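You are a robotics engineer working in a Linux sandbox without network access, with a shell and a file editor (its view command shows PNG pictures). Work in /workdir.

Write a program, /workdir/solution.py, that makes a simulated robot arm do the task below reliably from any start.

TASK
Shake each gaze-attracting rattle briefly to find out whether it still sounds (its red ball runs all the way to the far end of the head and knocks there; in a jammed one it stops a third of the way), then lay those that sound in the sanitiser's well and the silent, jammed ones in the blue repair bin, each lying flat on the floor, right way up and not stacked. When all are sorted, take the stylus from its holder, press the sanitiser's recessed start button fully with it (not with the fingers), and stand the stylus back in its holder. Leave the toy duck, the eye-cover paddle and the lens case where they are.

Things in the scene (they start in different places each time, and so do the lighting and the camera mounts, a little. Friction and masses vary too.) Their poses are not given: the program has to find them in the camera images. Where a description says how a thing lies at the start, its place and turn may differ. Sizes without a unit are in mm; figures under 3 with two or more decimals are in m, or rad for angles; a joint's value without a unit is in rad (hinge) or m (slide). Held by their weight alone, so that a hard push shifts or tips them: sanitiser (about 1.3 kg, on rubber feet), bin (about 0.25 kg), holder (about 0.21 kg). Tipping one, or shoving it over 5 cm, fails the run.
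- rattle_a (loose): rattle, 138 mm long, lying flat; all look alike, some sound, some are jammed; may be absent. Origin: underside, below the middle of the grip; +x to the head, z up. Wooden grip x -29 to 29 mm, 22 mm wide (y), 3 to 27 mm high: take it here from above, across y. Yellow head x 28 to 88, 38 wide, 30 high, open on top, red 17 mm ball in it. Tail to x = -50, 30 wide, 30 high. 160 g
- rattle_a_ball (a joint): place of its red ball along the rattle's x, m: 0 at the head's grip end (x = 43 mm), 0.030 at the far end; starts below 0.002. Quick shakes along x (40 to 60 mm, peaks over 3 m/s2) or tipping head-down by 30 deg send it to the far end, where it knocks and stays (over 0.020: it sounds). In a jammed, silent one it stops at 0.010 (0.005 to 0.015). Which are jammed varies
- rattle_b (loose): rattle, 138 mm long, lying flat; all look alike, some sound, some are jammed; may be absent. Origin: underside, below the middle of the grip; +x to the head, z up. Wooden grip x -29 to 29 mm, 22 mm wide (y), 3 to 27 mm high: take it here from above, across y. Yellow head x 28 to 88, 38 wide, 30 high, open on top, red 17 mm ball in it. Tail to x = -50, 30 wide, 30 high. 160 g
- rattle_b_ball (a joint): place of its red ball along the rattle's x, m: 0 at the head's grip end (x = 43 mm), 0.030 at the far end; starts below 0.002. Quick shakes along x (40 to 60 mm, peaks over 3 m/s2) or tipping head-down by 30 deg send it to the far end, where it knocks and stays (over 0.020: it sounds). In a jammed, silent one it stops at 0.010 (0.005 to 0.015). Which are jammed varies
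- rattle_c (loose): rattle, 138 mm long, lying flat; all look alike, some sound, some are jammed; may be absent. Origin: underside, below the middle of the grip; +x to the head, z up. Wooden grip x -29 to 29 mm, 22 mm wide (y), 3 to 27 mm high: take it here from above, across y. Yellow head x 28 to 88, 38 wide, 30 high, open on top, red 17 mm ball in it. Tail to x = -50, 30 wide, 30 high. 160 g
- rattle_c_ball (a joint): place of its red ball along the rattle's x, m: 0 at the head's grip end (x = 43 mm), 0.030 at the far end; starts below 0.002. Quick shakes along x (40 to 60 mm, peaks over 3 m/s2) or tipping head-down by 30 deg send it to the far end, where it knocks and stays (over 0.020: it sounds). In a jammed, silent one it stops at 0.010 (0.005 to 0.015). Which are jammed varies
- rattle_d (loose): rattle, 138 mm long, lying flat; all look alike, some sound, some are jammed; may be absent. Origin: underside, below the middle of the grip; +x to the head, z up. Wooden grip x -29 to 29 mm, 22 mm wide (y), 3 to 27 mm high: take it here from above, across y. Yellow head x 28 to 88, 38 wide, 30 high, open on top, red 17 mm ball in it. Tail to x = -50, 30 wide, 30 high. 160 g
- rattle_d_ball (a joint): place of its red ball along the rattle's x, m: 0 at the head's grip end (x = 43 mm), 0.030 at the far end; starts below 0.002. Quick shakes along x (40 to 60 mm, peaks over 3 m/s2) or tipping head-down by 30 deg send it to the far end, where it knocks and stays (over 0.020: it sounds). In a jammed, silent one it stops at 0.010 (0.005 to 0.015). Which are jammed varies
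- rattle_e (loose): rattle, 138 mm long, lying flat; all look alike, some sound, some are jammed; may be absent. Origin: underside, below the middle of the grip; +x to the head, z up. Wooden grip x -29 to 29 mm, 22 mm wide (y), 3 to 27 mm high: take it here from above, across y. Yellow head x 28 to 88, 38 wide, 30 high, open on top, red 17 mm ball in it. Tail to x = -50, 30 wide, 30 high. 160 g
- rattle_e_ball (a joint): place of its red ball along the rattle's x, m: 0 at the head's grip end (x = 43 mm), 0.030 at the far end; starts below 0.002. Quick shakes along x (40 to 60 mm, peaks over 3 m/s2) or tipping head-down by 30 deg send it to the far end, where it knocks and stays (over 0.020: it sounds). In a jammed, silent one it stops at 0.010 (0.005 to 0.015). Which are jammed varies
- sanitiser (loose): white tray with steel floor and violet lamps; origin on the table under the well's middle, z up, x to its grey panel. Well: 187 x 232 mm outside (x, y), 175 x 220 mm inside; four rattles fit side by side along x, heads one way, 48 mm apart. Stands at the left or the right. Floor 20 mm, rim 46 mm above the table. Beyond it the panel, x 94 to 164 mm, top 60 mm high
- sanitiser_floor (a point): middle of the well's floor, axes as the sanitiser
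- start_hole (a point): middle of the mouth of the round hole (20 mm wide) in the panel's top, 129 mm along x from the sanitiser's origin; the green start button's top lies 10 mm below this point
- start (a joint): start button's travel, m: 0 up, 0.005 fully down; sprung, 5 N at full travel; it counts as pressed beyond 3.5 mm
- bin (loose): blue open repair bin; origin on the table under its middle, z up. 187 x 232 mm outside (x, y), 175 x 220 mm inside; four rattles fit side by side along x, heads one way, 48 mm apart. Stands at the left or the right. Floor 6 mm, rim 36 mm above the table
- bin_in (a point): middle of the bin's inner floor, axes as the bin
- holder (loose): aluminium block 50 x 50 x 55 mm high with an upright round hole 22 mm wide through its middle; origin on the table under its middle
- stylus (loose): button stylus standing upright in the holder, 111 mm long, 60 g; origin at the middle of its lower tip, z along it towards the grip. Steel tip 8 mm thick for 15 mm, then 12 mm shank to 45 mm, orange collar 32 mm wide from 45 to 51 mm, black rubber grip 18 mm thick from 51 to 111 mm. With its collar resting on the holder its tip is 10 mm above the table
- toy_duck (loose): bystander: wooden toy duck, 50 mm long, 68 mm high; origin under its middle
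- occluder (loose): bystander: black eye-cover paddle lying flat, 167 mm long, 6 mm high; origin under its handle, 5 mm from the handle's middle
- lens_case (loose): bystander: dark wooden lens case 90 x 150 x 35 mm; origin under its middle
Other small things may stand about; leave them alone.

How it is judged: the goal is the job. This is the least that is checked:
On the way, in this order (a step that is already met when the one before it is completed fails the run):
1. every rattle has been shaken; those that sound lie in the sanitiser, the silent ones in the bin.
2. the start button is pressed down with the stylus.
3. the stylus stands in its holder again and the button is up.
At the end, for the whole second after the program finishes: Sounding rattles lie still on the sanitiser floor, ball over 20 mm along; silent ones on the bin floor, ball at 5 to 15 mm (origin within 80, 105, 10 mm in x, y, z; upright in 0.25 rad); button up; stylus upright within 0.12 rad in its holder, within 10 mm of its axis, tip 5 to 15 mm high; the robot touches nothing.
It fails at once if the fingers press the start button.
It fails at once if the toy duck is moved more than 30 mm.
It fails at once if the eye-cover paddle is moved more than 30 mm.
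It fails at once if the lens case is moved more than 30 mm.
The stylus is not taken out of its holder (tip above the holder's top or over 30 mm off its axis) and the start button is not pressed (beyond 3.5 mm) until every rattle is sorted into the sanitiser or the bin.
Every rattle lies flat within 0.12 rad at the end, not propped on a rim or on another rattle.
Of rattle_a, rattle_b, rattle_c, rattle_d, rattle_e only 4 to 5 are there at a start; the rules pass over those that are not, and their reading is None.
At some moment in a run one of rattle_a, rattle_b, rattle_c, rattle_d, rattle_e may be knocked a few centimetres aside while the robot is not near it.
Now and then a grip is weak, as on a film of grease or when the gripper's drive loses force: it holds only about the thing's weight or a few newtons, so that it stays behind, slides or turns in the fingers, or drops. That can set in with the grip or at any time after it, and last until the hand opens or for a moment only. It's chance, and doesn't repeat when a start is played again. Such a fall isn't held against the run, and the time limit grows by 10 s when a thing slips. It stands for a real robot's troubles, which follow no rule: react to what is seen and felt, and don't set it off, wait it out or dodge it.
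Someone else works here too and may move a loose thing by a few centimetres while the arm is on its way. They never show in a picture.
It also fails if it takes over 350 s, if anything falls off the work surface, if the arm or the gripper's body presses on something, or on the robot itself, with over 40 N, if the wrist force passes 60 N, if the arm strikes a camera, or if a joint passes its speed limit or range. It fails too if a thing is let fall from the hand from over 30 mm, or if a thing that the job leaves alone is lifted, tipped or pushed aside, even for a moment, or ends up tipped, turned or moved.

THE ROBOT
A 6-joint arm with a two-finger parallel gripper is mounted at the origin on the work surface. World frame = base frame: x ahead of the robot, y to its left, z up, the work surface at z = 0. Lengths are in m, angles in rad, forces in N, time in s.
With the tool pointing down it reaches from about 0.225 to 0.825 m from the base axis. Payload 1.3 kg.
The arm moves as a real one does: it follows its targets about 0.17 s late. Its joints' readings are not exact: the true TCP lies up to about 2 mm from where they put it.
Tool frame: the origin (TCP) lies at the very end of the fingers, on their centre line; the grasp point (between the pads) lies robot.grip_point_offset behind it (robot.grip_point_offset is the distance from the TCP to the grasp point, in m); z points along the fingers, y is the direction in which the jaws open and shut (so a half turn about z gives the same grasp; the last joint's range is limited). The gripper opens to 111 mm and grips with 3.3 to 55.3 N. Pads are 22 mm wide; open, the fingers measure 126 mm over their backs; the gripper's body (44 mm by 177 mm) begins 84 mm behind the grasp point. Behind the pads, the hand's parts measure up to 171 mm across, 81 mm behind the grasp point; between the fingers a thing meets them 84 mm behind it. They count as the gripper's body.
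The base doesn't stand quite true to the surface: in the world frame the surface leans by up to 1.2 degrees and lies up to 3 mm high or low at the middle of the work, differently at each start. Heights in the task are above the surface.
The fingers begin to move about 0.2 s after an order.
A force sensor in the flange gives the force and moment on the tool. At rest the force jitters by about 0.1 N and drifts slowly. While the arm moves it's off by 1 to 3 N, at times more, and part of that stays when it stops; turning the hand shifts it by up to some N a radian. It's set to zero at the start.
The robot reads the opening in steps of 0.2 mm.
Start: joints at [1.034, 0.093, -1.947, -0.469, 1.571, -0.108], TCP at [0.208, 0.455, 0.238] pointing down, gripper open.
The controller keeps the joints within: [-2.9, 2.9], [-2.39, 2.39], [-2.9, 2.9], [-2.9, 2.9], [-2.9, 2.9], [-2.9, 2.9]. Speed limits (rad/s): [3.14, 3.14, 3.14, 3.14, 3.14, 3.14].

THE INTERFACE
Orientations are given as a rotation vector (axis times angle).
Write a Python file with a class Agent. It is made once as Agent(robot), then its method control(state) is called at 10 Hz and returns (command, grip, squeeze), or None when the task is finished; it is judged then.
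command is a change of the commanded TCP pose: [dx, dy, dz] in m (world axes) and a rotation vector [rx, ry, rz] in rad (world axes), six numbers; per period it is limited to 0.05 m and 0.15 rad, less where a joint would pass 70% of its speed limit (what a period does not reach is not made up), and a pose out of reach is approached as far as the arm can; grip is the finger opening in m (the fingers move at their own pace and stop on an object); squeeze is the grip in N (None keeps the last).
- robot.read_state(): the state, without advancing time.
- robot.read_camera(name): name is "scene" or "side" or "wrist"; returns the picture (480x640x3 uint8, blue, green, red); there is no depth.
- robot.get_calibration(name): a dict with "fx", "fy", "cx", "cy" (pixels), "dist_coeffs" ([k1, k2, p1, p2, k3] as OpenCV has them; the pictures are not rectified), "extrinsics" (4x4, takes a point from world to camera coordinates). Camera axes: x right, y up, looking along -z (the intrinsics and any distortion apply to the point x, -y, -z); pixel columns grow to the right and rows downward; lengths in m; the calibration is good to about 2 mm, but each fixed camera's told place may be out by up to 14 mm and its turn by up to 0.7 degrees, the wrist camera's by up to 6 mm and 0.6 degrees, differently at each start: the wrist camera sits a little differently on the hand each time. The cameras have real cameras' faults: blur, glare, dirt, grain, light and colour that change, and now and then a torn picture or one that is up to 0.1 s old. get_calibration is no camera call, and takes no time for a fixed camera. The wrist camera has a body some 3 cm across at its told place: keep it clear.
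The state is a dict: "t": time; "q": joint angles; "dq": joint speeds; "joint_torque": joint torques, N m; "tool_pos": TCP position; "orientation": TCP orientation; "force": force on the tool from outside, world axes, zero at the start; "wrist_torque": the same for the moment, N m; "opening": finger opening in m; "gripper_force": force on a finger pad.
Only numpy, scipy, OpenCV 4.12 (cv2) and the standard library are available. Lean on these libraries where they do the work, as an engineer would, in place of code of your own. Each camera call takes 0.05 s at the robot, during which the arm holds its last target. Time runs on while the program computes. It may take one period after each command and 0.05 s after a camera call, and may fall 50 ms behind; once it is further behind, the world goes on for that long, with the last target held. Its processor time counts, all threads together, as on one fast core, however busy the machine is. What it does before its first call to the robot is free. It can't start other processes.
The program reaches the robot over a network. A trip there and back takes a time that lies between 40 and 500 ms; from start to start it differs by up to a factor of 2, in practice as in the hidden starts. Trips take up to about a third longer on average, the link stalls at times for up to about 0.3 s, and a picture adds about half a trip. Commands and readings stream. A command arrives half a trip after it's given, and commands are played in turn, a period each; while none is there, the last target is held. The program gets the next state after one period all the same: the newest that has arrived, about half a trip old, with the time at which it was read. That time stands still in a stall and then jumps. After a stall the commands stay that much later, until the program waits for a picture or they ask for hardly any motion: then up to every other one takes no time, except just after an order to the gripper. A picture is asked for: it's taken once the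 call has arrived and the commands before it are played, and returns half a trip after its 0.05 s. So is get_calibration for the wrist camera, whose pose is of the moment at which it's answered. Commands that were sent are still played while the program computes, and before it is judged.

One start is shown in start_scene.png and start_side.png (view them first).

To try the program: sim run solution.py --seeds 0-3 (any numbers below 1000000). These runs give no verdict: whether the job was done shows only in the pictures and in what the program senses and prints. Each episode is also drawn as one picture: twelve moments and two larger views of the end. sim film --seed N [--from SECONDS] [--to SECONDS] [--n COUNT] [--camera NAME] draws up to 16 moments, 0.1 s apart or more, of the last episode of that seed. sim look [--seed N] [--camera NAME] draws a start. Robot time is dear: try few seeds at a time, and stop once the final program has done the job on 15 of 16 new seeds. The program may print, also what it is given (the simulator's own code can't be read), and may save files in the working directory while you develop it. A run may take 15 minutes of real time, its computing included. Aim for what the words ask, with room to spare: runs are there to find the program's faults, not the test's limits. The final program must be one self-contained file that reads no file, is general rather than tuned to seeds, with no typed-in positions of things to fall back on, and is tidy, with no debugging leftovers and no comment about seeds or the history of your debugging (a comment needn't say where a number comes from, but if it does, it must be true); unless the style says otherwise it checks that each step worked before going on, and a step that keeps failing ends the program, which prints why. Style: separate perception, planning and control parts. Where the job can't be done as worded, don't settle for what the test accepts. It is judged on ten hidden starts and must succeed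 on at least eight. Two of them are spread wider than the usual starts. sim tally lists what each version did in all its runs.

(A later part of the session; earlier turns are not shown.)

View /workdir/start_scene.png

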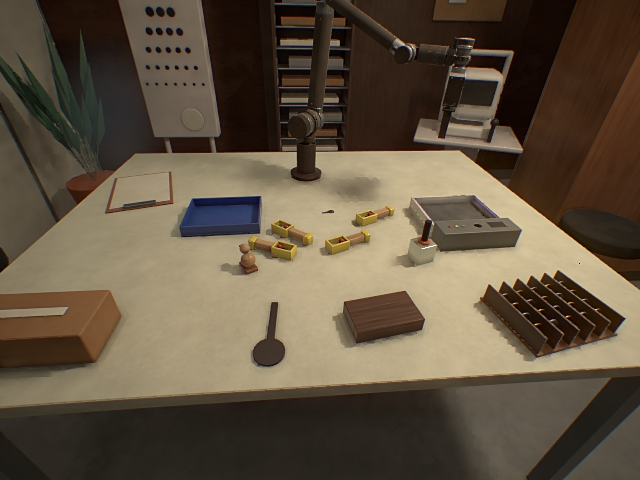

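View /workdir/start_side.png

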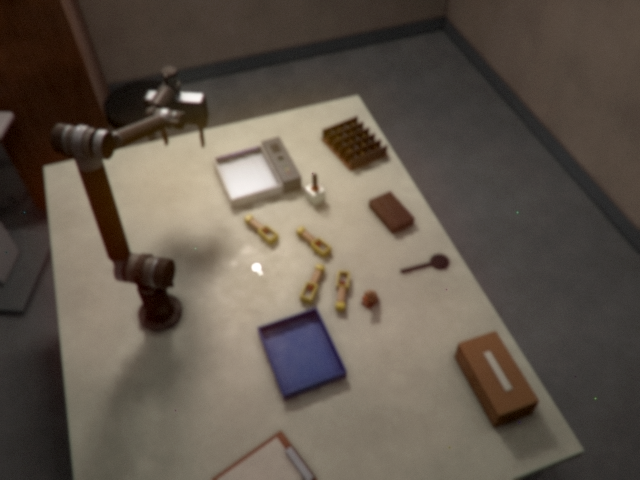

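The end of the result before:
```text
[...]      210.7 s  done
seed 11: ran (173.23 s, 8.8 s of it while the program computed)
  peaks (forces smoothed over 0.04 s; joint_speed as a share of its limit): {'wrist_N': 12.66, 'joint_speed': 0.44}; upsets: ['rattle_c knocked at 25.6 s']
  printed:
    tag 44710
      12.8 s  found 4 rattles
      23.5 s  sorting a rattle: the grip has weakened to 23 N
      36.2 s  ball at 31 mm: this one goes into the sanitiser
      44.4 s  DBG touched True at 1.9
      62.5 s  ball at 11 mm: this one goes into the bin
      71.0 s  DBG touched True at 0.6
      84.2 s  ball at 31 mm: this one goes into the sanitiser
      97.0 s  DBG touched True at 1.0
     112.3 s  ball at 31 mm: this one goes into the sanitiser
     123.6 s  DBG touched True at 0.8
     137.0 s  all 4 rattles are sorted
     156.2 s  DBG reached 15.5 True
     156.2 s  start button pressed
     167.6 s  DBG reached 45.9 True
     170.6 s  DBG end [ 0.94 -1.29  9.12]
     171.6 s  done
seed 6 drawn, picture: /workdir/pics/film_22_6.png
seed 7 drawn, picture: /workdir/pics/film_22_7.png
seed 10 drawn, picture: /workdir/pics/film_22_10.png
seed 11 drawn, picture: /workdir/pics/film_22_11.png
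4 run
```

```bash
cd /workdir; wc -l dev/s*.py; cat dev/s1.py
```

```bash
cd /workdir; cat dev/s2.py
```

```bash
cd /workdir; cat dev/s3.py
```

```bash
cd /workdir; cat dev/s4.py
```

```text
  388 dev/s1.py
  421 dev/s2.py
  429 dev/s3.py
  435 dev/s4.py
   14 dev/salv.py
    8 dev/sub.py
 1695 total
"""Sort rattles by shaking them, then start the sanitiser with the stylus.

Perception   fits the things' outlines to wrist-camera pictures and keeps a Scene.
Planning     chooses grasps, resting places and paths that are reachable and clear.
Control      turns paths into commands and watches the force and the grip.
Job          is the sequence of steps, with a check after each and the retries.
"""
from collections import deque
from dataclasses import dataclass
from itertools import combinations, product

import cv2
import numpy as np
from scipy.ndimage import binary_dilation, binary_opening
from scipy.optimize import least_squares
from scipy.spatial import KDTree
from scipy.spatial.transform import Rotation

cv2.setNumThreads(1)
MM = 1e-3


class Setback(Exception):
    """A step did not work and may be tried again."""


class Failure(Exception):
    """The job cannot be finished."""


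# ======================================================================================
# Geometry
# ======================================================================================

def pose(position=(0, 0, 0), rotvec=(0, 0, 0)):
    """A 4x4 transform."""
    matrix = np.eye(4)
    matrix[:3, :3] = Rotation.from_rotvec(np.array(rotvec, float)).as_matrix()
    matrix[:3, 3] = position
    return matrix


def apply(transform, points):
    return np.asarray(points) @ transform[:3, :3].T + transform[:3, 3]


def inv(transform):
    return np.linalg.inv(transform)


def rotvec_of(transform):
    return Rotation.from_matrix(transform[:3, :3]).as_rotvec()


def yaw_of(transform):
    return np.arctan2(transform[1, 0], transform[0, 0])


def angle_between(a, b):
    return np.arccos(np.clip(np.dot(a, b), -1, 1))


def difference(a, b):
    """Distance and angle between two poses."""
    return np.linalg.norm(a[:3, 3] - b[:3, 3]), np.linalg.norm(rotvec_of(inv(a) @ b))


def shifted(transform, x=0.0, y=0.0, z=0.0):
    """The pose moved along the world's axes."""
    return pose((x, y, z)) @ transform


def at_height(transform, z):
    return shifted(transform, z=z - transform[2, 3])


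def pitched(pivot, angle):
    """A turn about the y axis through a point."""
    return pose(pivot, (0, angle, 0)) @ pose(-np.asarray(pivot))


def box(xs, ys, zs):
    """All combinations of the given coordinates: mm in, m out."""
    return np.array([(x, y, z) for x in xs for y in ys for z in zs], float) * MM


def bevelled(xs, ys, zs, bevel):
    """Corners of a box with bevelled edges: mm in, m out."""
    xi, yi, zi = ((low + bevel, high - bevel) for low, high in (xs, ys, zs))
    return np.vstack([box(xs, yi, zi), box(xi, ys, zi), box(xi, yi, zs)])


def skin(xs, ys, zs):
    """Points about 5 mm apart on the top and the sides of a box: mm in, m out."""
    fx, fy, fz = (np.linspace(low, high, int((high - low) / 5) + 2) for low, high in (xs, ys, zs))
    return np.vstack([box(fx, fy, zs[1:]), box(xs, fy, fz[:-1:2]), box(fx, ys, fz[:-1:2])])


def rings(radius, zs, x=0.0, y=0.0, count=28):
    """Points on level circles: mm in, m out."""
    angles = np.linspace(0, 2 * np.pi, count, endpoint=False)
    return np.array([(x + radius * np.cos(a), y + radius * np.sin(a), z)
                     for z in zs for a in angles]) * MM


# ======================================================================================
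# Perception: pictures
# ======================================================================================

@dataclass
class Part:
    """A convex piece of a thing whose outline shows as an edge in one colour channel."""
    vertices: np.ndarray
    channel: str
    either_sign: bool = False       # False: the channel is higher inside the outline
    hidden_by: tuple = ()           # vertices of pieces that may cover the outline
    weight: float = 1.0


def hand_solids(opening):
    """Fingers, pads, slides and body in the tool frame, as the wrist camera sees them."""
    half = opening / MM / 2
    fingers, pads, slides = [], [], []
    for s in (1, -1):
        fingers.append(np.vstack([
            box((-10.5, 10.5), (s * (half + 2.8), s * (half + 6.8)), (2.4,)),
            box((-10.8, 10.8), (s * (half + 2.8), s * (half + 11.8)), (-92,))]))
        pads.append(box((-9.8, 9.8), (s * (half - 0.1), s * (half + 3.5)), (0.3, -49)))
        slides.append(box((-21, 21), (s * (half + 3), s * (half + 37)), (-91, -100)))
    return fingers, pads, slides, box((-17.7, 17.7), (-88, 88), (-95.5, -110))


class Camera:
    """The wrist camera's lens, its place on the hand and its colour balance."""

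    def __init__(self, calibration, tool_pose):
        self.matrix = np.array([[calibration["fx"], 0, calibration["cx"]],
                                [0, calibration["fy"], calibration["cy"]], [0, 0, 1]])
        self.maps = cv2.initUndistortRectifyMap(self.matrix, np.array(calibration["dist_coeffs"]),
                                                None, self.matrix, (640, 480), cv2.CV_16SC2)
        self.mount = inv(tool_pose) @ inv(calibration["extrinsics"]) @ np.diag([1., -1, -1, 1])
        self.gains = None

    def develop(self, picture):
        """The picture smoothed, undistorted and balanced so that the table is grey."""
        image = cv2.remap(cv2.medianBlur(picture, 3), *self.maps, cv2.INTER_LINEAR,
                          borderMode=cv2.BORDER_REPLICATE)
        image = cv2.GaussianBlur(image.astype(np.float32), (0, 0), 0.8)
        sample = image[:400:8, ::8].reshape(-1, 3)
        sample = sample[(sample.max(1) < 250) & (sample.min(1) > 30)]
        if self.gains is None:
            self.gains = np.median(sample.mean(1, keepdims=True) / sample, axis=0)
        for tolerance in (0.25, 0.12):
            balanced = sample * self.gains
            grey = sample[np.ptp(balanced, axis=1) < tolerance * balanced.max(1)]
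            if len(grey) > 200:
                self.gains = np.median(grey.mean(1, keepdims=True) / grey, axis=0)
        return image * self.gains


class View:
    """One developed picture with the hand's pose and opening at that moment."""

    EDGE_STEP = {"light": 0.012, "dim": 0.012, "dark": 0.02}      # least slope per pixel that is an edge

    def __init__(self, camera, image, tool_pose, opening):
        self.camera, self.image, self.tool, self.opening = camera, image, tool_pose, opening
        self.channels = {}
        self.update_mount()

    def update_mount(self):
        self.eye = self.tool @ self.camera.mount
        self.from_world = inv(self.eye)
        self.free = np.zeros((480, 640), np.uint8)
        self.free[3:-3, 3:-3] = 1
        fingers, pads, slides, body = hand_solids(self.opening)
        for solid in (*fingers, *pads, *slides, body):
            self.cover(apply(self.tool, solid))

    def hull(self, points):
        return cv2.convexHull(self.project(points).astype(np.float32))

    def cover(self, points):
        """Mark the pixels on and just around a solid as showing nothing of the scene."""
        outline = self.hull(points).round().astype(np.int32)
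        cv2.fillConvexPoly(self.free, outline, 0)
        cv2.polylines(self.free, [outline], True, 0, 8)

    def project(self, points):
        rays = apply(self.from_world, points) @ self.camera.matrix.T
        return rays[..., :2] / np.maximum(rays[..., 2:], 0.02)

    def shows(self, points):
        """Whether all the points are in the picture, uncovered and seen fairly steeply."""
        rays = points - self.eye[:3, 3]
        steep = np.all(rays[:, 2] < -0.8 * np.linalg.norm(rays, axis=1))
        return steep and self.sample("light", self.project(points)[None])[1].all()

    def ray(self, pixel):
        direction = self.eye[:3, :3] @ np.linalg.solve(self.camera.matrix, [*pixel, 1.0])
        return direction / np.linalg.norm(direction)

    def point_at_height(self, pixel, z):
        ray = self.ray(pixel)
        return self.eye[:3, 3] + ray * (z - self.eye[2, 3]) / ray[2]

    def channel(self, name):
        """A colour cue that changes little with the brightness of the light."""
        if name not in self.channels:
            b, g, r = cv2.split(self.image)
            top = np.maximum(np.maximum(r, g), b) + 10
            self.channels[name] = {
                "light": lambda: np.log(g + 15),
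                "dim": lambda: -np.log(g + 15),
                "dark": lambda: -g / np.float32(np.percentile(g[::8, ::8], 70)),
                "yellow": lambda: np.maximum(g - b, 0) / top,
                "red": lambda: np.maximum(r - g - np.maximum(g - b, 0), 0) / top,
                "warm": lambda: np.maximum(r - b, 0) / top,
                "orange": lambda: np.maximum(r - g, 0) / top,
                "green": lambda: np.maximum(g - np.maximum(r, b), 0) / top,
                "blue": lambda: np.maximum(b - g, 0) / top,
            }[name]().astype(np.float32)
        return self.channels[name]

    def sample(self, name, pixels):
        """A channel's values at a 2-d array of pixels, and whether the scene shows there."""
        pixels = np.ascontiguousarray(pixels, np.float32)
        return (cv2.remap(self.channel(name), pixels, None, cv2.INTER_LINEAR),
                cv2.remap(self.free, pixels, None, cv2.INTER_NEAREST) > 0)


# ======================================================================================
# Perception: fitting a model's outlines to pictures
# ======================================================================================

def outline_points(part, where, view, spacing=4.0):
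    """Points (thing's frame) along a part's visible outline, with outward picture normals."""
    pixels = view.project(apply(where, part.vertices))
    order = cv2.convexHull(pixels.astype(np.float32), returnPoints=False).ravel()
    order = np.append(order, order[0])
    sides = np.diff(pixels[order], axis=0)
    lengths = np.maximum(np.linalg.norm(sides, axis=1), 1e-6)
    ends = np.cumsum(lengths)
    along = np.arange(0.5, ends[-1], max(spacing, ends[-1] / 200))
    side = np.searchsorted(ends, along)
    share = 1 - (ends[side] - along) / lengths[side]
    start, stop = part.vertices[order[side]], part.vertices[order[side + 1]]
    points = start + share[:, None] * (stop - start)
    normals = sides[side][:, ::-1] * (1, -1) / lengths[side, None]
    keep = np.ones(len(points), bool)
    seen = view.project(apply(where, points))
    for solid in part.hidden_by:
        corners = view.hull(apply(where, solid))[:, 0]
        outward = (np.roll(corners, -1, axis=0) - corners)[:, ::-1] * (1, -1)
        outward /= np.linalg.norm(outward, axis=1, keepdims=True) + 1e-9
        keep &= np.max(seen @ outward.T - np.sum(corners * outward, 1), axis=1) > 2
    return points[keep], normals[keep]


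def match_edges(part, where, view, reach):
    """For each outline point in sight: the point, its normal and the edge found along it."""
    points, normals = outline_points(part, where, view)
    if not len(points):
        return points, normals, normals, np.zeros(0, bool)
    pixels = view.project(apply(where, points))
    steps = np.arange(-reach - 2, reach + 3)
    values, free = view.sample(part.channel, pixels[:, None] + steps[:, None] * normals[:, None])
    slope = (values[:, :-2] - values[:, 2:]) / 2
    slope = (np.abs(slope) if part.either_sign else slope) * (free[:, :-2] & free[:, 2:])
    middle = slope[:, 1:-1]
    peaks = middle * ((middle >= slope[:, :-2]) & (middle >= slope[:, 2:]))
    best = np.argmax(peaks * np.exp(-(steps[2:-2] / reach) ** 2), axis=1)
    rows = np.arange(len(points))
    before, peak, after = (slope[rows, best + i] for i in range(3))
    offset = best - reach + (after - before) / np.maximum(4 * peak - 2 * before - 2 * after, 1e-6)
    found = peaks[rows, best] > view.EDGE_STEP.get(part.channel, 0.015)
    edges = pixels + np.clip(offset, -reach - 1, reach + 1)[:, None] * normals
    sight = free[:, reach:reach + 5].all(1)
    return points[sight], normals[sight], edges[sight], found[sight]


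@dataclass
class Fit:
    pose: np.ndarray
    quality: float      # share of the outline in sight that lies on an edge
    seen: int           # number of outline points in sight


def fit_model(parts, views, guess, spread, reaches=(12, 6, 3), prior=None):
    """Refine a pose until the parts' outlines lie on the pictures' edges.

    spread is how far the pose may be expected to lie from the prior, along and about the
    thing's own axes. A seventh unknown takes up the widening of outlines by blur.
    """
    prior = guess if prior is None else prior
    spread = np.append(spread, 0.8)
    start = inv(prior) @ guess
    unknowns = np.r_[start[:3, 3], rotvec_of(start), 0] / spread

    def pose_from(x):
        return prior @ pose(x[:3] * spread[:3], x[3:6] * spread[3:6])

    def matches_at(x, reach):
        where, result = pose_from(x), []
        for view in views:
            groups = [match_edges(part, where, view, reach) for part in parts]
            counts = [len(group[0]) for group in groups]
            result.append((view, *(np.concatenate(column) for column in zip(*groups)),
                           np.repeat([part.weight for part in parts], counts),
                           np.repeat([not part.either_sign for part in parts], counts)))
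        return result

    def gaps(x, matches):
        where = pose_from(x)
        return np.concatenate([
            np.sum((view.project(apply(where, points)) - edges) * normals, 1) + signed * x[6] * spread[6]
            for view, points, normals, edges, _, _, signed in matches])

    for reach in reaches:
        matches = matches_at(unknowns, reach)
        weights = 0.4 * np.concatenate([m[4] * m[5] for m in matches])
        if np.count_nonzero(weights) < 10:
            return Fit(guess, 0.0, len(weights))
        scale = reach / 3

        def residuals(change):
            x = unknowns + change
            gap = gaps(x, matches) / scale
            return np.r_[weights * scale * np.sign(gap) * np.sqrt(np.log1p(gap ** 2)), x]

        unknowns = unknowns + least_squares(residuals, np.zeros(7), ftol=1e-3, max_nfev=12).x
    matches = matches_at(unknowns, 4)
    on_edge = np.concatenate([m[4] for m in matches]) & (np.abs(gaps(unknowns, matches)) < 2.3)
    weights = np.concatenate([m[5] for m in matches])
    return Fit(pose_from(unknowns), weights @ on_edge / max(weights.sum(), 1), len(on_edge))


def calibrate_mount(camera, views):
    """Correct the camera's told place on the hand from the outline of the open fingers."""
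    brightest = np.max([view.image / np.median(view.image[::8, ::8]) for view in views], axis=0)
    view = View(camera, brightest * 100, inv(camera.mount), views[0].opening)
    view.free[3:-3, 3:-3] = 1
    fingers, pads, slides, body = hand_solids(view.opening)
    fingers, pads, slides, (body,) = ([apply(view.tool, solid) for solid in group]
                                      for group in (fingers, pads, slides, [body]))
    parts = [Part(body, "dark", hidden_by=(*fingers, *slides), weight=0.5)]
    for finger, pad, slide in zip(fingers, pads, slides):
        parts += [Part(finger, "dark", hidden_by=(pad, slide, body)),
                  Part(pad, "dark", hidden_by=(finger,))]
    fit = fit_model(parts, [view], np.eye(4), [4 * MM] * 3 + [0.005] * 3, (45, 30, 15, 8, 4, 3))
    if fit.quality > 0.7:
        camera.mount = camera.mount @ inv(fit.pose)
        for view in views:
            view.update_mount()
    return fit


def search_model(parts, views, guesses, shifts, width=3 * MM):
    """The guess, shifted in its own frame, whose outlines lie best on edges; and its score."""
    best = (-np.inf, guesses[0])
    for guess in guesses:
        score, count = np.zeros(len(shifts)), np.zeros(len(shifts))
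        for view in views:
            step = width * view.camera.matrix[0, 0] / np.linalg.norm(guess[:3, 3] - view.eye[:3, 3])
            for part in parts:
                points, normals = outline_points(part, guess, view, spacing=2 * step)
                if not len(points):
                    continue
                pixels = view.project(apply(guess, shifts[:, None] + points))
                inside, free_in = view.sample(part.channel, pixels - step * normals)
                outside, free_out = view.sample(part.channel, pixels + step * normals)
                rise = np.abs(inside - outside) if part.either_sign else inside - outside
                sight = free_in & free_out
                score += part.weight * np.sum(np.clip(rise / 0.3, -0.5, 1) * sight, 1)
                count += part.weight * np.sum(np.where(sight, 1, 0.3), 1)
        score /= np.maximum(count, 1)
        if score.max() > best[0]:
            best = (score.max(), guess @ pose(shifts[np.argmax(score)]))
    return best[1], best[0]


def search_around(parts, views, guess, distance, turn):
    """Coarse search over the table's plane about a guess."""
    steps = np.arange(-distance, distance + 1e-6, 5 * MM) / MM
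    guesses = [guess @ pose(rotvec=(0, 0, a)) for a in np.arange(-turn, turn + 1e-6, 0.07)]
    return search_model(parts, views, guesses, box(steps, steps, (0,)), 3.5 * MM)[0]
```

```text
# ======================================================================================
# Perception: the things
# ======================================================================================

RATTLE_HEAD = ((28, 88), (-19, 19), (0, 30))
RATTLE_GRIP = ((-29, 29), (-11, 11), (3, 27))
RATTLE_TAIL = ((-50, -29), (-15, 15), (0, 30))
RATTLE_BOXES = (RATTLE_HEAD, RATTLE_GRIP, RATTLE_TAIL)
RATTLE_MIDDLE = np.array([19, 0, 15]) * MM
RATTLE_SKIN = np.vstack([skin(*piece) for piece in RATTLE_BOXES])
# The rounded parts look a little smaller than the boxes above.
RATTLE = [Part(bevelled((28.4, 87.2), (-18.2, 18.2), (-1, 29.5), 1.8), "yellow", hidden_by=(box(*RATTLE_GRIP),)),
          Part(bevelled((-48.8, -28.7), (-13.5, 13.5), (0, 27), 3.4), "yellow", hidden_by=(box(*RATTLE_GRIP),)),
          Part(bevelled((-29, 29), (-10.7, 10.7), (3, 27), 3.7), "warm",
               hidden_by=(box(*RATTLE_HEAD), box(*RATTLE_TAIL)), weight=0.5)]
RATTLE_RIM = np.vstack([box(range(32, 85, 6), (-16, 16), (29,)), box((-42, -36), (-6, 0, 6), (27,))])
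BALL_START = np.array([43, 0, 23]) * MM

BIN = [Part(box((-92.7, 92.7), (-115.2, 115.2), (0, 36)), "blue")]

PANEL_TOP = box((94, 164), (-116, 116), (60,))
START_HOLE = np.array([129, 0, 60]) * MM
SANITISER = [
    Part(PANEL_TOP, "light", either_sign=True),
    Part(box((-87.5, 87.5), (-110, 110), (46,)), "light", either_sign=True, hidden_by=(PANEL_TOP,)),
    Part(box((114, 144), (35, 85), (60,)), "dim"),                      # display
    Part(rings(10, (60,), x=129), "dim", weight=2),                     # start hole
    Part(rings(4.3, (61,), x=129, y=-45), "green", weight=2),           # signal lights
    Part(rings(4.3, (61,), x=129, y=-65), "yellow", weight=2),
    Part(rings(4.3, (61,), x=129, y=-85), "red", weight=2),
    Part(box((-76, 76), (105.5, 109.5), (39, 41)), "blue", weight=0.25),     # lamps
    Part(box((-76, 76), (-109.5, -105.5), (39, 41)), "blue", weight=0.25)]

STYLUS_BOXES = (((-6, 6), (-6, 6), (0, 45)), ((-16, 16), (-16, 16), (45, 51)), ((-9, 9), (-9, 9), (51, 111)))
STYLUS_GRIP = rings(9, (51, 111))
STYLUS_COLLAR = rings(16, (45, 51))
STYLUS_SKIN = np.vstack([rings(9, range(51, 112, 10), count=10), STYLUS_COLLAR])
STYLUS = [Part(STYLUS_COLLAR, "orange", hidden_by=(STYLUS_GRIP,)), Part(STYLUS_GRIP, "dark")]
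STYLUS_SEAT = pose((0, 0, 10 * MM))     # the stylus in the holder's frame

HOLDER_BOX = ((-25, 25), (-25, 25), (0, 55))
HOLDER_SKIN = skin(*HOLDER_BOX)
HOLDER_BLOCK = [Part(box((-24.3, 24.3), (-24.3, 24.3), (55,)), "light", either_sign=True),
                Part(box(*HOLDER_BOX), "light", either_sign=True, weight=0.5)]
HOLDER_EMPTY = HOLDER_BLOCK + [Part(rings(12.3, (55,)), "dim", weight=2)]      # the mouth is chamfered

# How far a pose may lie from its prior, along and about the thing's axes.
ON_ANY_TABLE = (0.02, 0.02, 0.006, 0.015, 0.015, 0.2)
ON_THE_TABLE = (0.02, 0.02, 0.002, 0.005, 0.005, 0.2)
ANYHOW = (0.02, 0.02, 0.02, 0.08, 0.2, 0.2)
SLOTS = np.array([-76, -25.5, 25.5, 76]) * MM
NO_SHIFT = np.zeros((1, 3))


@dataclass(eq=False)
class Tray:
    name: str
    parts: list
    floor: float
    rim: float
    travels: tuple      # range of ball travel of the rattles that belong here
    skin: np.ndarray
    pose: np.ndarray = None
    crowded: bool = False   # rattles lying out of line must then make room

    def covers(self, point, margin=0.0):
        x, y, _ = apply(inv(self.pose), point)
        return abs(x) < 87.5 * MM + margin and abs(y) < 110 * MM + margin

    def slot(self, y, turn):
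        """The pose of a rattle that lies along the tray's x, in the middle of its length."""
        return self.pose @ pose((0, y, self.floor), (0, 0, turn)) @ pose((-RATTLE_MIDDLE[0], 0, 0))

    def in_line(self, rattle):
        ends = apply(inv(self.pose) @ rattle.pose, box((-50, 88), (0,), (0,)))[:, 1]
        return any(np.abs(ends - y).max() < 8 * MM for y in SLOTS)

    def takes(self, travel):
        return travel is not None and self.travels[0] < travel < self.travels[1]


def tray_walls(rim, side):
    """Skin of a tray's four walls; side is the free half width inside (mm)."""
    return np.vstack([skin(xs, ys, (0, rim)) for xs, ys in (
        ((-93.5, -87.5), (-116, 116)), ((87.5, 93.5), (-116, 116)),
        ((-93.5, 93.5), (-116, -side)), ((-93.5, 93.5), (side, 116)))])


@dataclass(eq=False)
class Rattle:
    pose: np.ndarray
    travel: float | None    # the ball's place, None if the ball was not seen
    flat: bool
    quality: float

    @property
    def middle(self):
        return apply(self.pose, RATTLE_MIDDLE)

    def gap_to(self, other):
        """Distance between the middles of two rattles' heads."""
        return np.linalg.norm((self.pose - other.pose) @ (58 * MM, 0, 15 * MM, 1))


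def blobs(view, mask, smallest, largest, z):
    """Centres (pixels) of the mask's patches whose size, seen at height z, is in a range."""
    mask = cv2.morphologyEx((mask & (view.free > 0)).astype(np.uint8), cv2.MORPH_CLOSE, np.ones((3, 3)))
    found = []
    for contour in cv2.findContours(mask, cv2.RETR_EXTERNAL, cv2.CHAIN_APPROX_NONE)[0]:
        moments = cv2.moments(cv2.convexHull(contour))
        if moments["m00"] < 8:
            continue
        centre = np.array([moments["m10"], moments["m01"]]) / moments["m00"]
        depth = apply(view.from_world, view.point_at_height(centre, z))[2]
        size = 2 * np.sqrt(moments["m00"] / np.pi) * depth / view.camera.matrix[0, 0]
        if smallest < size < largest:
            found.append(centre)
    return found


def turned_about(seed, anchor, count):
    """Level poses, all round, that put a thing's anchor point on a seed point."""
    return [pose(seed, (0, 0, a)) @ pose(-anchor) for a in np.arange(count) * 2 * np.pi / count]


def ball_travel(view, where):
    """The ball's place along the rattle at a pose, or None if it does not show."""
    travels = np.arange(-6, 37, 0.5) * MM
    centres = apply(where, BALL_START + travels[:, None] * (1, 0, 0))
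    disc = np.vstack([rings(radius, (0,), count=12) for radius in (4, 6, 7.5, 9.5, 11)])
    signs = np.repeat([1, 1, 1, -1, -1], 12)
    redness, free = view.sample("red", view.project(centres[:, None] + disc @ view.eye[:3, :3].T))
    best = np.argmax((redness * free) @ signs)
    return travels[best] if np.mean((redness * free)[best, :24] > 0.15) > 0.6 else None


def fit_held_rattle(view, expected, pivot):
    """The fit of a rattle between the jaws, and whether it clearly differs from the expected."""
    firm = fit_model(RATTLE, [view], expected, (0.001, 0.001, 0.001, 0.005, 0.01, 0.02), (4, 3))
    spread = (0.01, 0.001, 0.006, 0.01, 0.15, 0.02)      # it can slide and pitch only
    loose = fit_model(RATTLE, [view], expected, spread)
    if loose.quality < 0.7:
        guesses = [expected @ pitched(pivot, a) for a in np.arange(-0.9, 1.3, 0.1)]
        guess, _ = search_model(RATTLE, [view], guesses, box(range(-30, 31, 3), (0,), range(-18, 7, 4)))
        loose = max(loose, fit_model(RATTLE, [view], guess, spread), key=lambda fit: fit.quality)
    change = inv(expected) @ loose.pose
    slide = apply(change, pivot) - pivot
    large = abs(slide[0]) > 4 * MM or slide[2] < -8 * MM or abs(rotvec_of(change)[1]) > 0.08
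    if large and loose.quality > 0.7 and (loose.quality > firm.quality + 0.15 or abs(slide[0]) > 4 * MM):
        return loose, True
    return firm, False


def fit_held_stylus(view, expected):
    """The pose of the stylus between the jaws, which may have slid along its axis."""
    guess, _ = search_model(STYLUS[:1], [view], [expected], box((0,), (0,), range(-44, 12, 2)), 1.5 * MM)
    return fit_model(STYLUS[:1], [view], guess, (1e-4, 0.001, 0.01, 1e-4, 1e-4, 1e-4), (8, 4, 3))


class Scene:
    """What is known of the table and the things on it."""

    def __init__(self):
        self.plane = np.zeros(3)    # table height = plane . (x - 0.5, y, 1)
        self.heights = []
        self.bin = Tray("bin", BIN, 6 * MM, 36 * MM, (4 * MM, 16 * MM), tray_walls(36, 110))
        self.sanitiser = Tray("sanitiser", SANITISER, 20 * MM, 46 * MM, (21 * MM, 40 * MM),
                              np.vstack([tray_walls(46, 105), skin((94, 164), (-116, 116), (0, 60))]))
        self.trays = (self.bin, self.sanitiser)
        self.rattles = []
        self.holder = None
        self.stylus = None          # None while it is in the hand
        self.clutter = np.zeros((0, 3))

    # ---- table ----

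    def table_height(self, point):
        return self.plane[0] * (point[0] - 0.5) + self.plane[1] * point[1] + self.plane[2]

    def support_height(self, point):
        """Height of the table, or of a tray's floor, under a point."""
        return self.table_height(point) + sum(t.floor for t in self.trays if t.covers(point))

    def level(self, point, yaw, z=None):
        """A pose parallel to the table, on it unless a height is given."""
        z = self.table_height(point) if z is None else z
        lean = pose((point[0], point[1], z), (self.plane[1], -self.plane[0], 0))
        return lean @ pose(rotvec=(0, 0, yaw))

    def levelled(self, where):
        return self.level(where[:3, 3], yaw_of(where))

    def note_heights(self, points, doubt):
        """Add measured points of the table's surface and fit its plane to all so far."""
        self.heights += [(*point, doubt) for point in points]
        x, y, z, doubts = np.array(self.heights).T
        self.plane = least_squares(
            lambda p: np.r_[(p[0] * (x - 0.5) + p[1] * y + p[2] - z) / doubts, p / (0.012, 0.012, 0.006)],
            np.zeros(3), loss="soft_l1").x

    # ---- first survey ----

    def discover(self, views):
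        """Find everything in the pictures of a survey."""
        self.discover_bin(views)
        self.discover_sanitiser(views)
        self.discover_stylus(views)
        self.heights = []
        for tray in self.trays:
            self.note_heights(apply(tray.pose, box((-90, 90), (-110, 110), (0,))), 6 * MM)
        self.note_heights([self.holder[:3, 3]], 5 * MM)
        self.rattles = self.find_rattles(views)
        for rattle in self.rattles:
            self.note_heights([fit_model(RATTLE, views, rattle.pose, ON_ANY_TABLE).pose[:3, 3]], 4 * MM)
        self.map_clutter(views)

    def discover_bin(self, views):
        fits = []
        for view in sorted(views, key=lambda v: -np.sum(v.channel("blue") > 0.2))[:2]:
            for pixel in blobs(view, view.channel("blue") > 0.2, 0.12, 0.4, self.bin.rim):
                seed = pose(view.point_at_height(pixel, self.bin.rim) * (1, 1, 0))
                fits.append(fit_model(BIN, views, search_around(BIN, [view], seed, 0.06, 1.6), ON_ANY_TABLE))
        self.bin.pose = self.best(fits, 0.4, "the bin")

    def discover_sanitiser(self, views):
        button = START_HOLE - (0, 0, 7 * MM)
        guesses = []
        for view in views:
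            for pixel in blobs(view, view.channel("green") > 0.12, 8 * MM, 26 * MM, button[2]):
                seed = view.point_at_height(pixel, button[2])
                guesses.append(search_model(SANITISER, [view], turned_about(seed, button, 90), NO_SHIFT))
        fits = [fit_model(SANITISER, views, guess, ON_ANY_TABLE)
                for guess, _ in sorted(guesses, key=lambda g: -g[1])[:3]]
        self.sanitiser.pose = self.best(fits, 0.45, "the sanitiser")

    def discover_stylus(self, views):
        guesses = []
        for view in views:
            mask = (view.channel("orange") > 0.22) & (view.channel("warm") > 0.4)
            for pixel in blobs(view, mask, 15 * MM, 45 * MM, 60 * MM):
                seed = pose(view.point_at_height(pixel, 60 * MM) - (0, 0, 50 * MM))
                guesses.append(search_model(STYLUS, [view], [seed], box(*[range(-12, 13, 2)] * 2, (0,))))
        fits = [fit_model(STYLUS, views, guess, ON_ANY_TABLE)
                for guess, score in sorted(guesses, key=lambda g: -g[1])[:2] if score > 0.55]
        self.stylus = self.best(fits, 0.5, "the stylus")
        guesses = [self.stylus @ inv(STYLUS_SEAT) @ pose(rotvec=(0, 0, a)) for a in np.arange(-0.8, 0.8, 0.08)]
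        self.holder, _ = search_model(HOLDER_BLOCK, views, guesses, NO_SHIFT, 2 * MM)

    @staticmethod
    def best(fits, least, name):
        fits = [fit for fit in fits if fit.quality > least]
        if not fits:
            raise Setback(f"{name} was not found")
        return max(fits, key=lambda fit: fit.quality * fit.seen).pose

    def map_clutter(self, views):
        """Carve out whatever else stands on the table: what looks dark or brown in all views."""
        x, y = np.meshgrid(np.arange(0.16, 0.95, 5 * MM), np.arange(-0.7, 0.7, 5 * MM), indexing="ij")
        ground = np.dstack([x, y, self.table_height((x, y))])
        known = [apply(rattle.pose, box(*piece)) for rattle in self.rattles for piece in RATTLE_BOXES]
        known += [apply(self.holder, box(*HOLDER_BOX)), apply(self.stylus, STYLUS_GRIP)]
        known += [apply(tray.pose, tray.skin) for tray in self.trays]
        for view in views:
            for solid in known:
                view.cover(solid)
        footprint, points = True, []
        for level, top in ((3, 8), (22, 38), (48, 70), (58, 70)):
            filled, empty = np.zeros(x.shape), np.zeros(x.shape)
            for view in views:
                pixels = view.project(ground + (0, 0, level * MM))
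                warm, free = view.sample("warm", pixels)
                foreign = (warm > 0.2) | (view.sample("dark", pixels)[0] > -0.4)
                filled += free & foreign
                empty += free & ~foreign
            solid = binary_opening(filled > empty, np.ones((2, 2)))
            footprint = footprint & binary_dilation(solid, iterations=3)
            points.append(ground[solid & footprint] + (0, 0, top * MM))
        self.clutter = np.vstack(points)
        for view in views:
            view.update_mount()

    # ---- rattles ----

    def find_rattles(self, views, least_seen=0.6):
        """Rattles whose ball shows, each fitted in the view in which it shows best."""
        found = []
        for view in views:
            for pixel in blobs(view, view.channel("red") > 0.22, 10 * MM, 28 * MM, 0.03):
                seed = view.point_at_height(pixel, 0.03)
                if not 0.15 < np.hypot(*seed[:2]) < 0.88 or view.ray(pixel)[2] > -0.7:
                    continue
                seed = view.point_at_height(pixel, self.support_height(seed) + BALL_START[2])
                rattle = self.fit_rattle(view, seed, least_seen)
                if rattle is not None:
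                    found.append(rattle)
        kept = []
        for rattle in sorted(found, key=lambda r: -r.quality):
            if all(rattle.gap_to(other) > 27 * MM for other in kept):
                kept.append(rattle)
        return kept

    def fit_rattle(self, view, ball, least_seen):
        """The rattle around a red ball, if enough of one shows there."""
        guess, score = search_model(RATTLE, [view], turned_about(ball, BALL_START, 48),
                                    box(range(-33, 4, 3), (0,), (0,)))
        if score < 0.22:
            return None
        fit = fit_model(RATTLE, [view], guess, ANYHOW, (16, 8, 4, 3))
        middle = apply(fit.pose, RATTLE_MIDDLE)
        resting = self.level(fit.pose[:3, 3], yaw_of(fit.pose), self.support_height(middle))
        lying = fit_model(RATTLE, [view], resting, ON_THE_TABLE, (8, 4, 3))
        seen = fit.seen / sum(len(outline_points(part, fit.pose, view)[0]) for part in RATTLE)
        offset = inv(resting) @ fit.pose
        roll, pitch, _ = np.abs(rotvec_of(offset))
        close = abs(offset[2, 3]) < 0.05 * np.linalg.norm(middle - view.eye[:3, 3])
        flat = seen < 0.6 or lying.quality > fit.quality - 0.03 or (close and pitch < 0.11 and roll < 0.18)
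        if flat:
            fit = lying
        travel = ball_travel(view, fit.pose)
        rim = view.project(apply(fit.pose, RATTLE_RIM))[None]
        yellow, free = view.sample("yellow", rim)
        looks_right = (yellow > 0.13) & (yellow > view.sample("orange", rim)[0]) & (view.sample("dark", rim)[0] < -0.3)
        if fit.quality < 0.6 or seen < least_seen or travel is None or np.sum(looks_right) < 0.75 * np.sum(free):
            return None
        return Rattle(fit.pose, travel, bool(flat), fit.quality * seen)

    def update_rattles(self, views, least_seen=0.6):
        """Take over the rattles in these views and forget those that should show and do not."""
        found = self.find_rattles(views, least_seen)
        fresh, old, confirmed = list(found), list(self.rattles), []
        for new, earlier in sorted(product(found, old), key=lambda pair: pair[0].gap_to(pair[1])):
            if new in fresh and earlier in old and new.gap_to(earlier) < 45 * MM:
                fresh.remove(new)
                old.remove(earlier)
                glimpse = new.quality < 0.5 < earlier.quality and new.gap_to(earlier) < 8 * MM
                confirmed.append(earlier if glimpse else new)
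        spots = box((-50, 0, 43, 88), (-15, 15), (30,))
        hidden = [r for r in old if not any(view.shows(apply(r.pose, spots)) for view in views)]
        self.rattles = confirmed + fresh + hidden
        return confirmed + fresh

    def gauge_table(self, rattle, view):
        """A rattle lying flat, seen from close by, tells the table's height under it."""
        fit = fit_model(RATTLE, [view], rattle.pose, ON_ANY_TABLE, (6, 3))
        point = fit.pose[:3, 3]
        if rattle.flat and fit.quality > 0.8 and not any(tray.covers(point) for tray in self.trays):
            self.note_heights([point], 2 * MM)

    def stray_yellow(self, views):
        """Places at which two views show a yellow patch that belongs to no known rattle."""
        sightings = []
        for view in views:
            for rattle in self.rattles:
                view.cover(apply(rattle.pose, box((-60, 98), (-27, 27), (0, 35))))
            mask = (view.channel("yellow") > 0.3) & (view.channel("orange") < 0.2) & (view.channel("dark") < -0.4)
            sightings += [(view, view.point_at_height(pixel, 0.02))
                          for pixel in blobs(view, mask, 32 * MM, 90 * MM, 0.02)]
        return [a for (view, a), (other, b) in combinations(sightings, 2)
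                if view is not other and np.linalg.norm(a - b) < 0.03]

    def tray_of(self, rattle):
        """The tray in which the rattle lies flat and belongs, if any."""
        for tray in self.trays:
            if rattle.flat and tray.takes(rattle.travel) and tray.covers(rattle.pose[:3, 3], -10 * MM):
                return tray
        return None

    # ---- following the larger things ----

    def refind(self, parts, view, known):
        """The fit of a thing near where it was last seen; it may have been moved a little."""
        fit = fit_model(parts, [view], self.levelled(known), ON_THE_TABLE)
        if fit.quality < 0.7 or fit.seen < 40 or difference(fit.pose, known)[0] > 8 * MM:
            guess = search_around(parts, [view], known, 0.07, 0.42)
            other = fit_model(parts, [view], self.levelled(guess), ON_THE_TABLE)
            if other.quality > max(fit.quality + 0.15, 0.55) and other.seen > 0.5 * fit.seen:
                fit = other
        return fit

    def update_tray(self, tray, view):
        """Follow a tray, and what lies in it, if it shows clearly; tell whether it did."""
        fit = self.refind(tray.parts, view, tray.pose)
        if fit.quality < 0.5 or fit.seen < 40:
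            return False
        if difference(fit.pose, tray.pose)[0] > 10 * MM:
            for rattle in self.rattles:
                if tray.covers(rattle.middle):
                    rattle.pose = fit.pose @ inv(tray.pose) @ rattle.pose
        tray.pose = fit.pose
        return True

    def update_empty_holder(self, view):
        coloured = (view.channel("warm") > 0.25) | (view.channel("blue") > 0.2)
        view.free[binary_dilation(coloured, iterations=8)] = 0
        fit = self.refind(HOLDER_EMPTY, view, self.holder)
        if fit.quality > 0.5 and fit.seen > 120:
            self.holder = fit.pose

    def update_standing_stylus(self, view):
        """Find the stylus upright at about the holder's place."""
        seat = self.levelled(self.holder) @ STYLUS_SEAT
        guess, _ = search_model(STYLUS, [view], [seat], box(*[range(-72, 73, 3)] * 2, (0,)), 2.5 * MM)
        prior = self.levelled(guess) @ STYLUS_SEAT
        fit = fit_model(STYLUS, [view], prior, (0.02, 0.02, 0.0015, 0.02, 0.02, 1e-4))
        if fit.quality < 0.6 or fit.seen < 40:
            raise Setback("the stylus is not seen standing in its holder")
        self.stylus = fit.pose
        self.holder = shifted(self.holder, *(self.stylus - self.holder)[:2, 3])

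    # ---- for planning ----

    def delicate_points(self):
        """Points of the things that nothing should be carried over."""
        stylus = [] if self.stylus is None else [apply(self.stylus, STYLUS_SKIN)]
        return np.vstack([self.clutter, apply(self.holder, HOLDER_SKIN), *stylus])

    def solid_points(self, without=None):
        return np.vstack([self.delicate_points(), *(apply(tray.pose, tray.skin) for tray in self.trays),
                          *(apply(r.pose, RATTLE_SKIN) for r in self.rattles if r is not without)])
```

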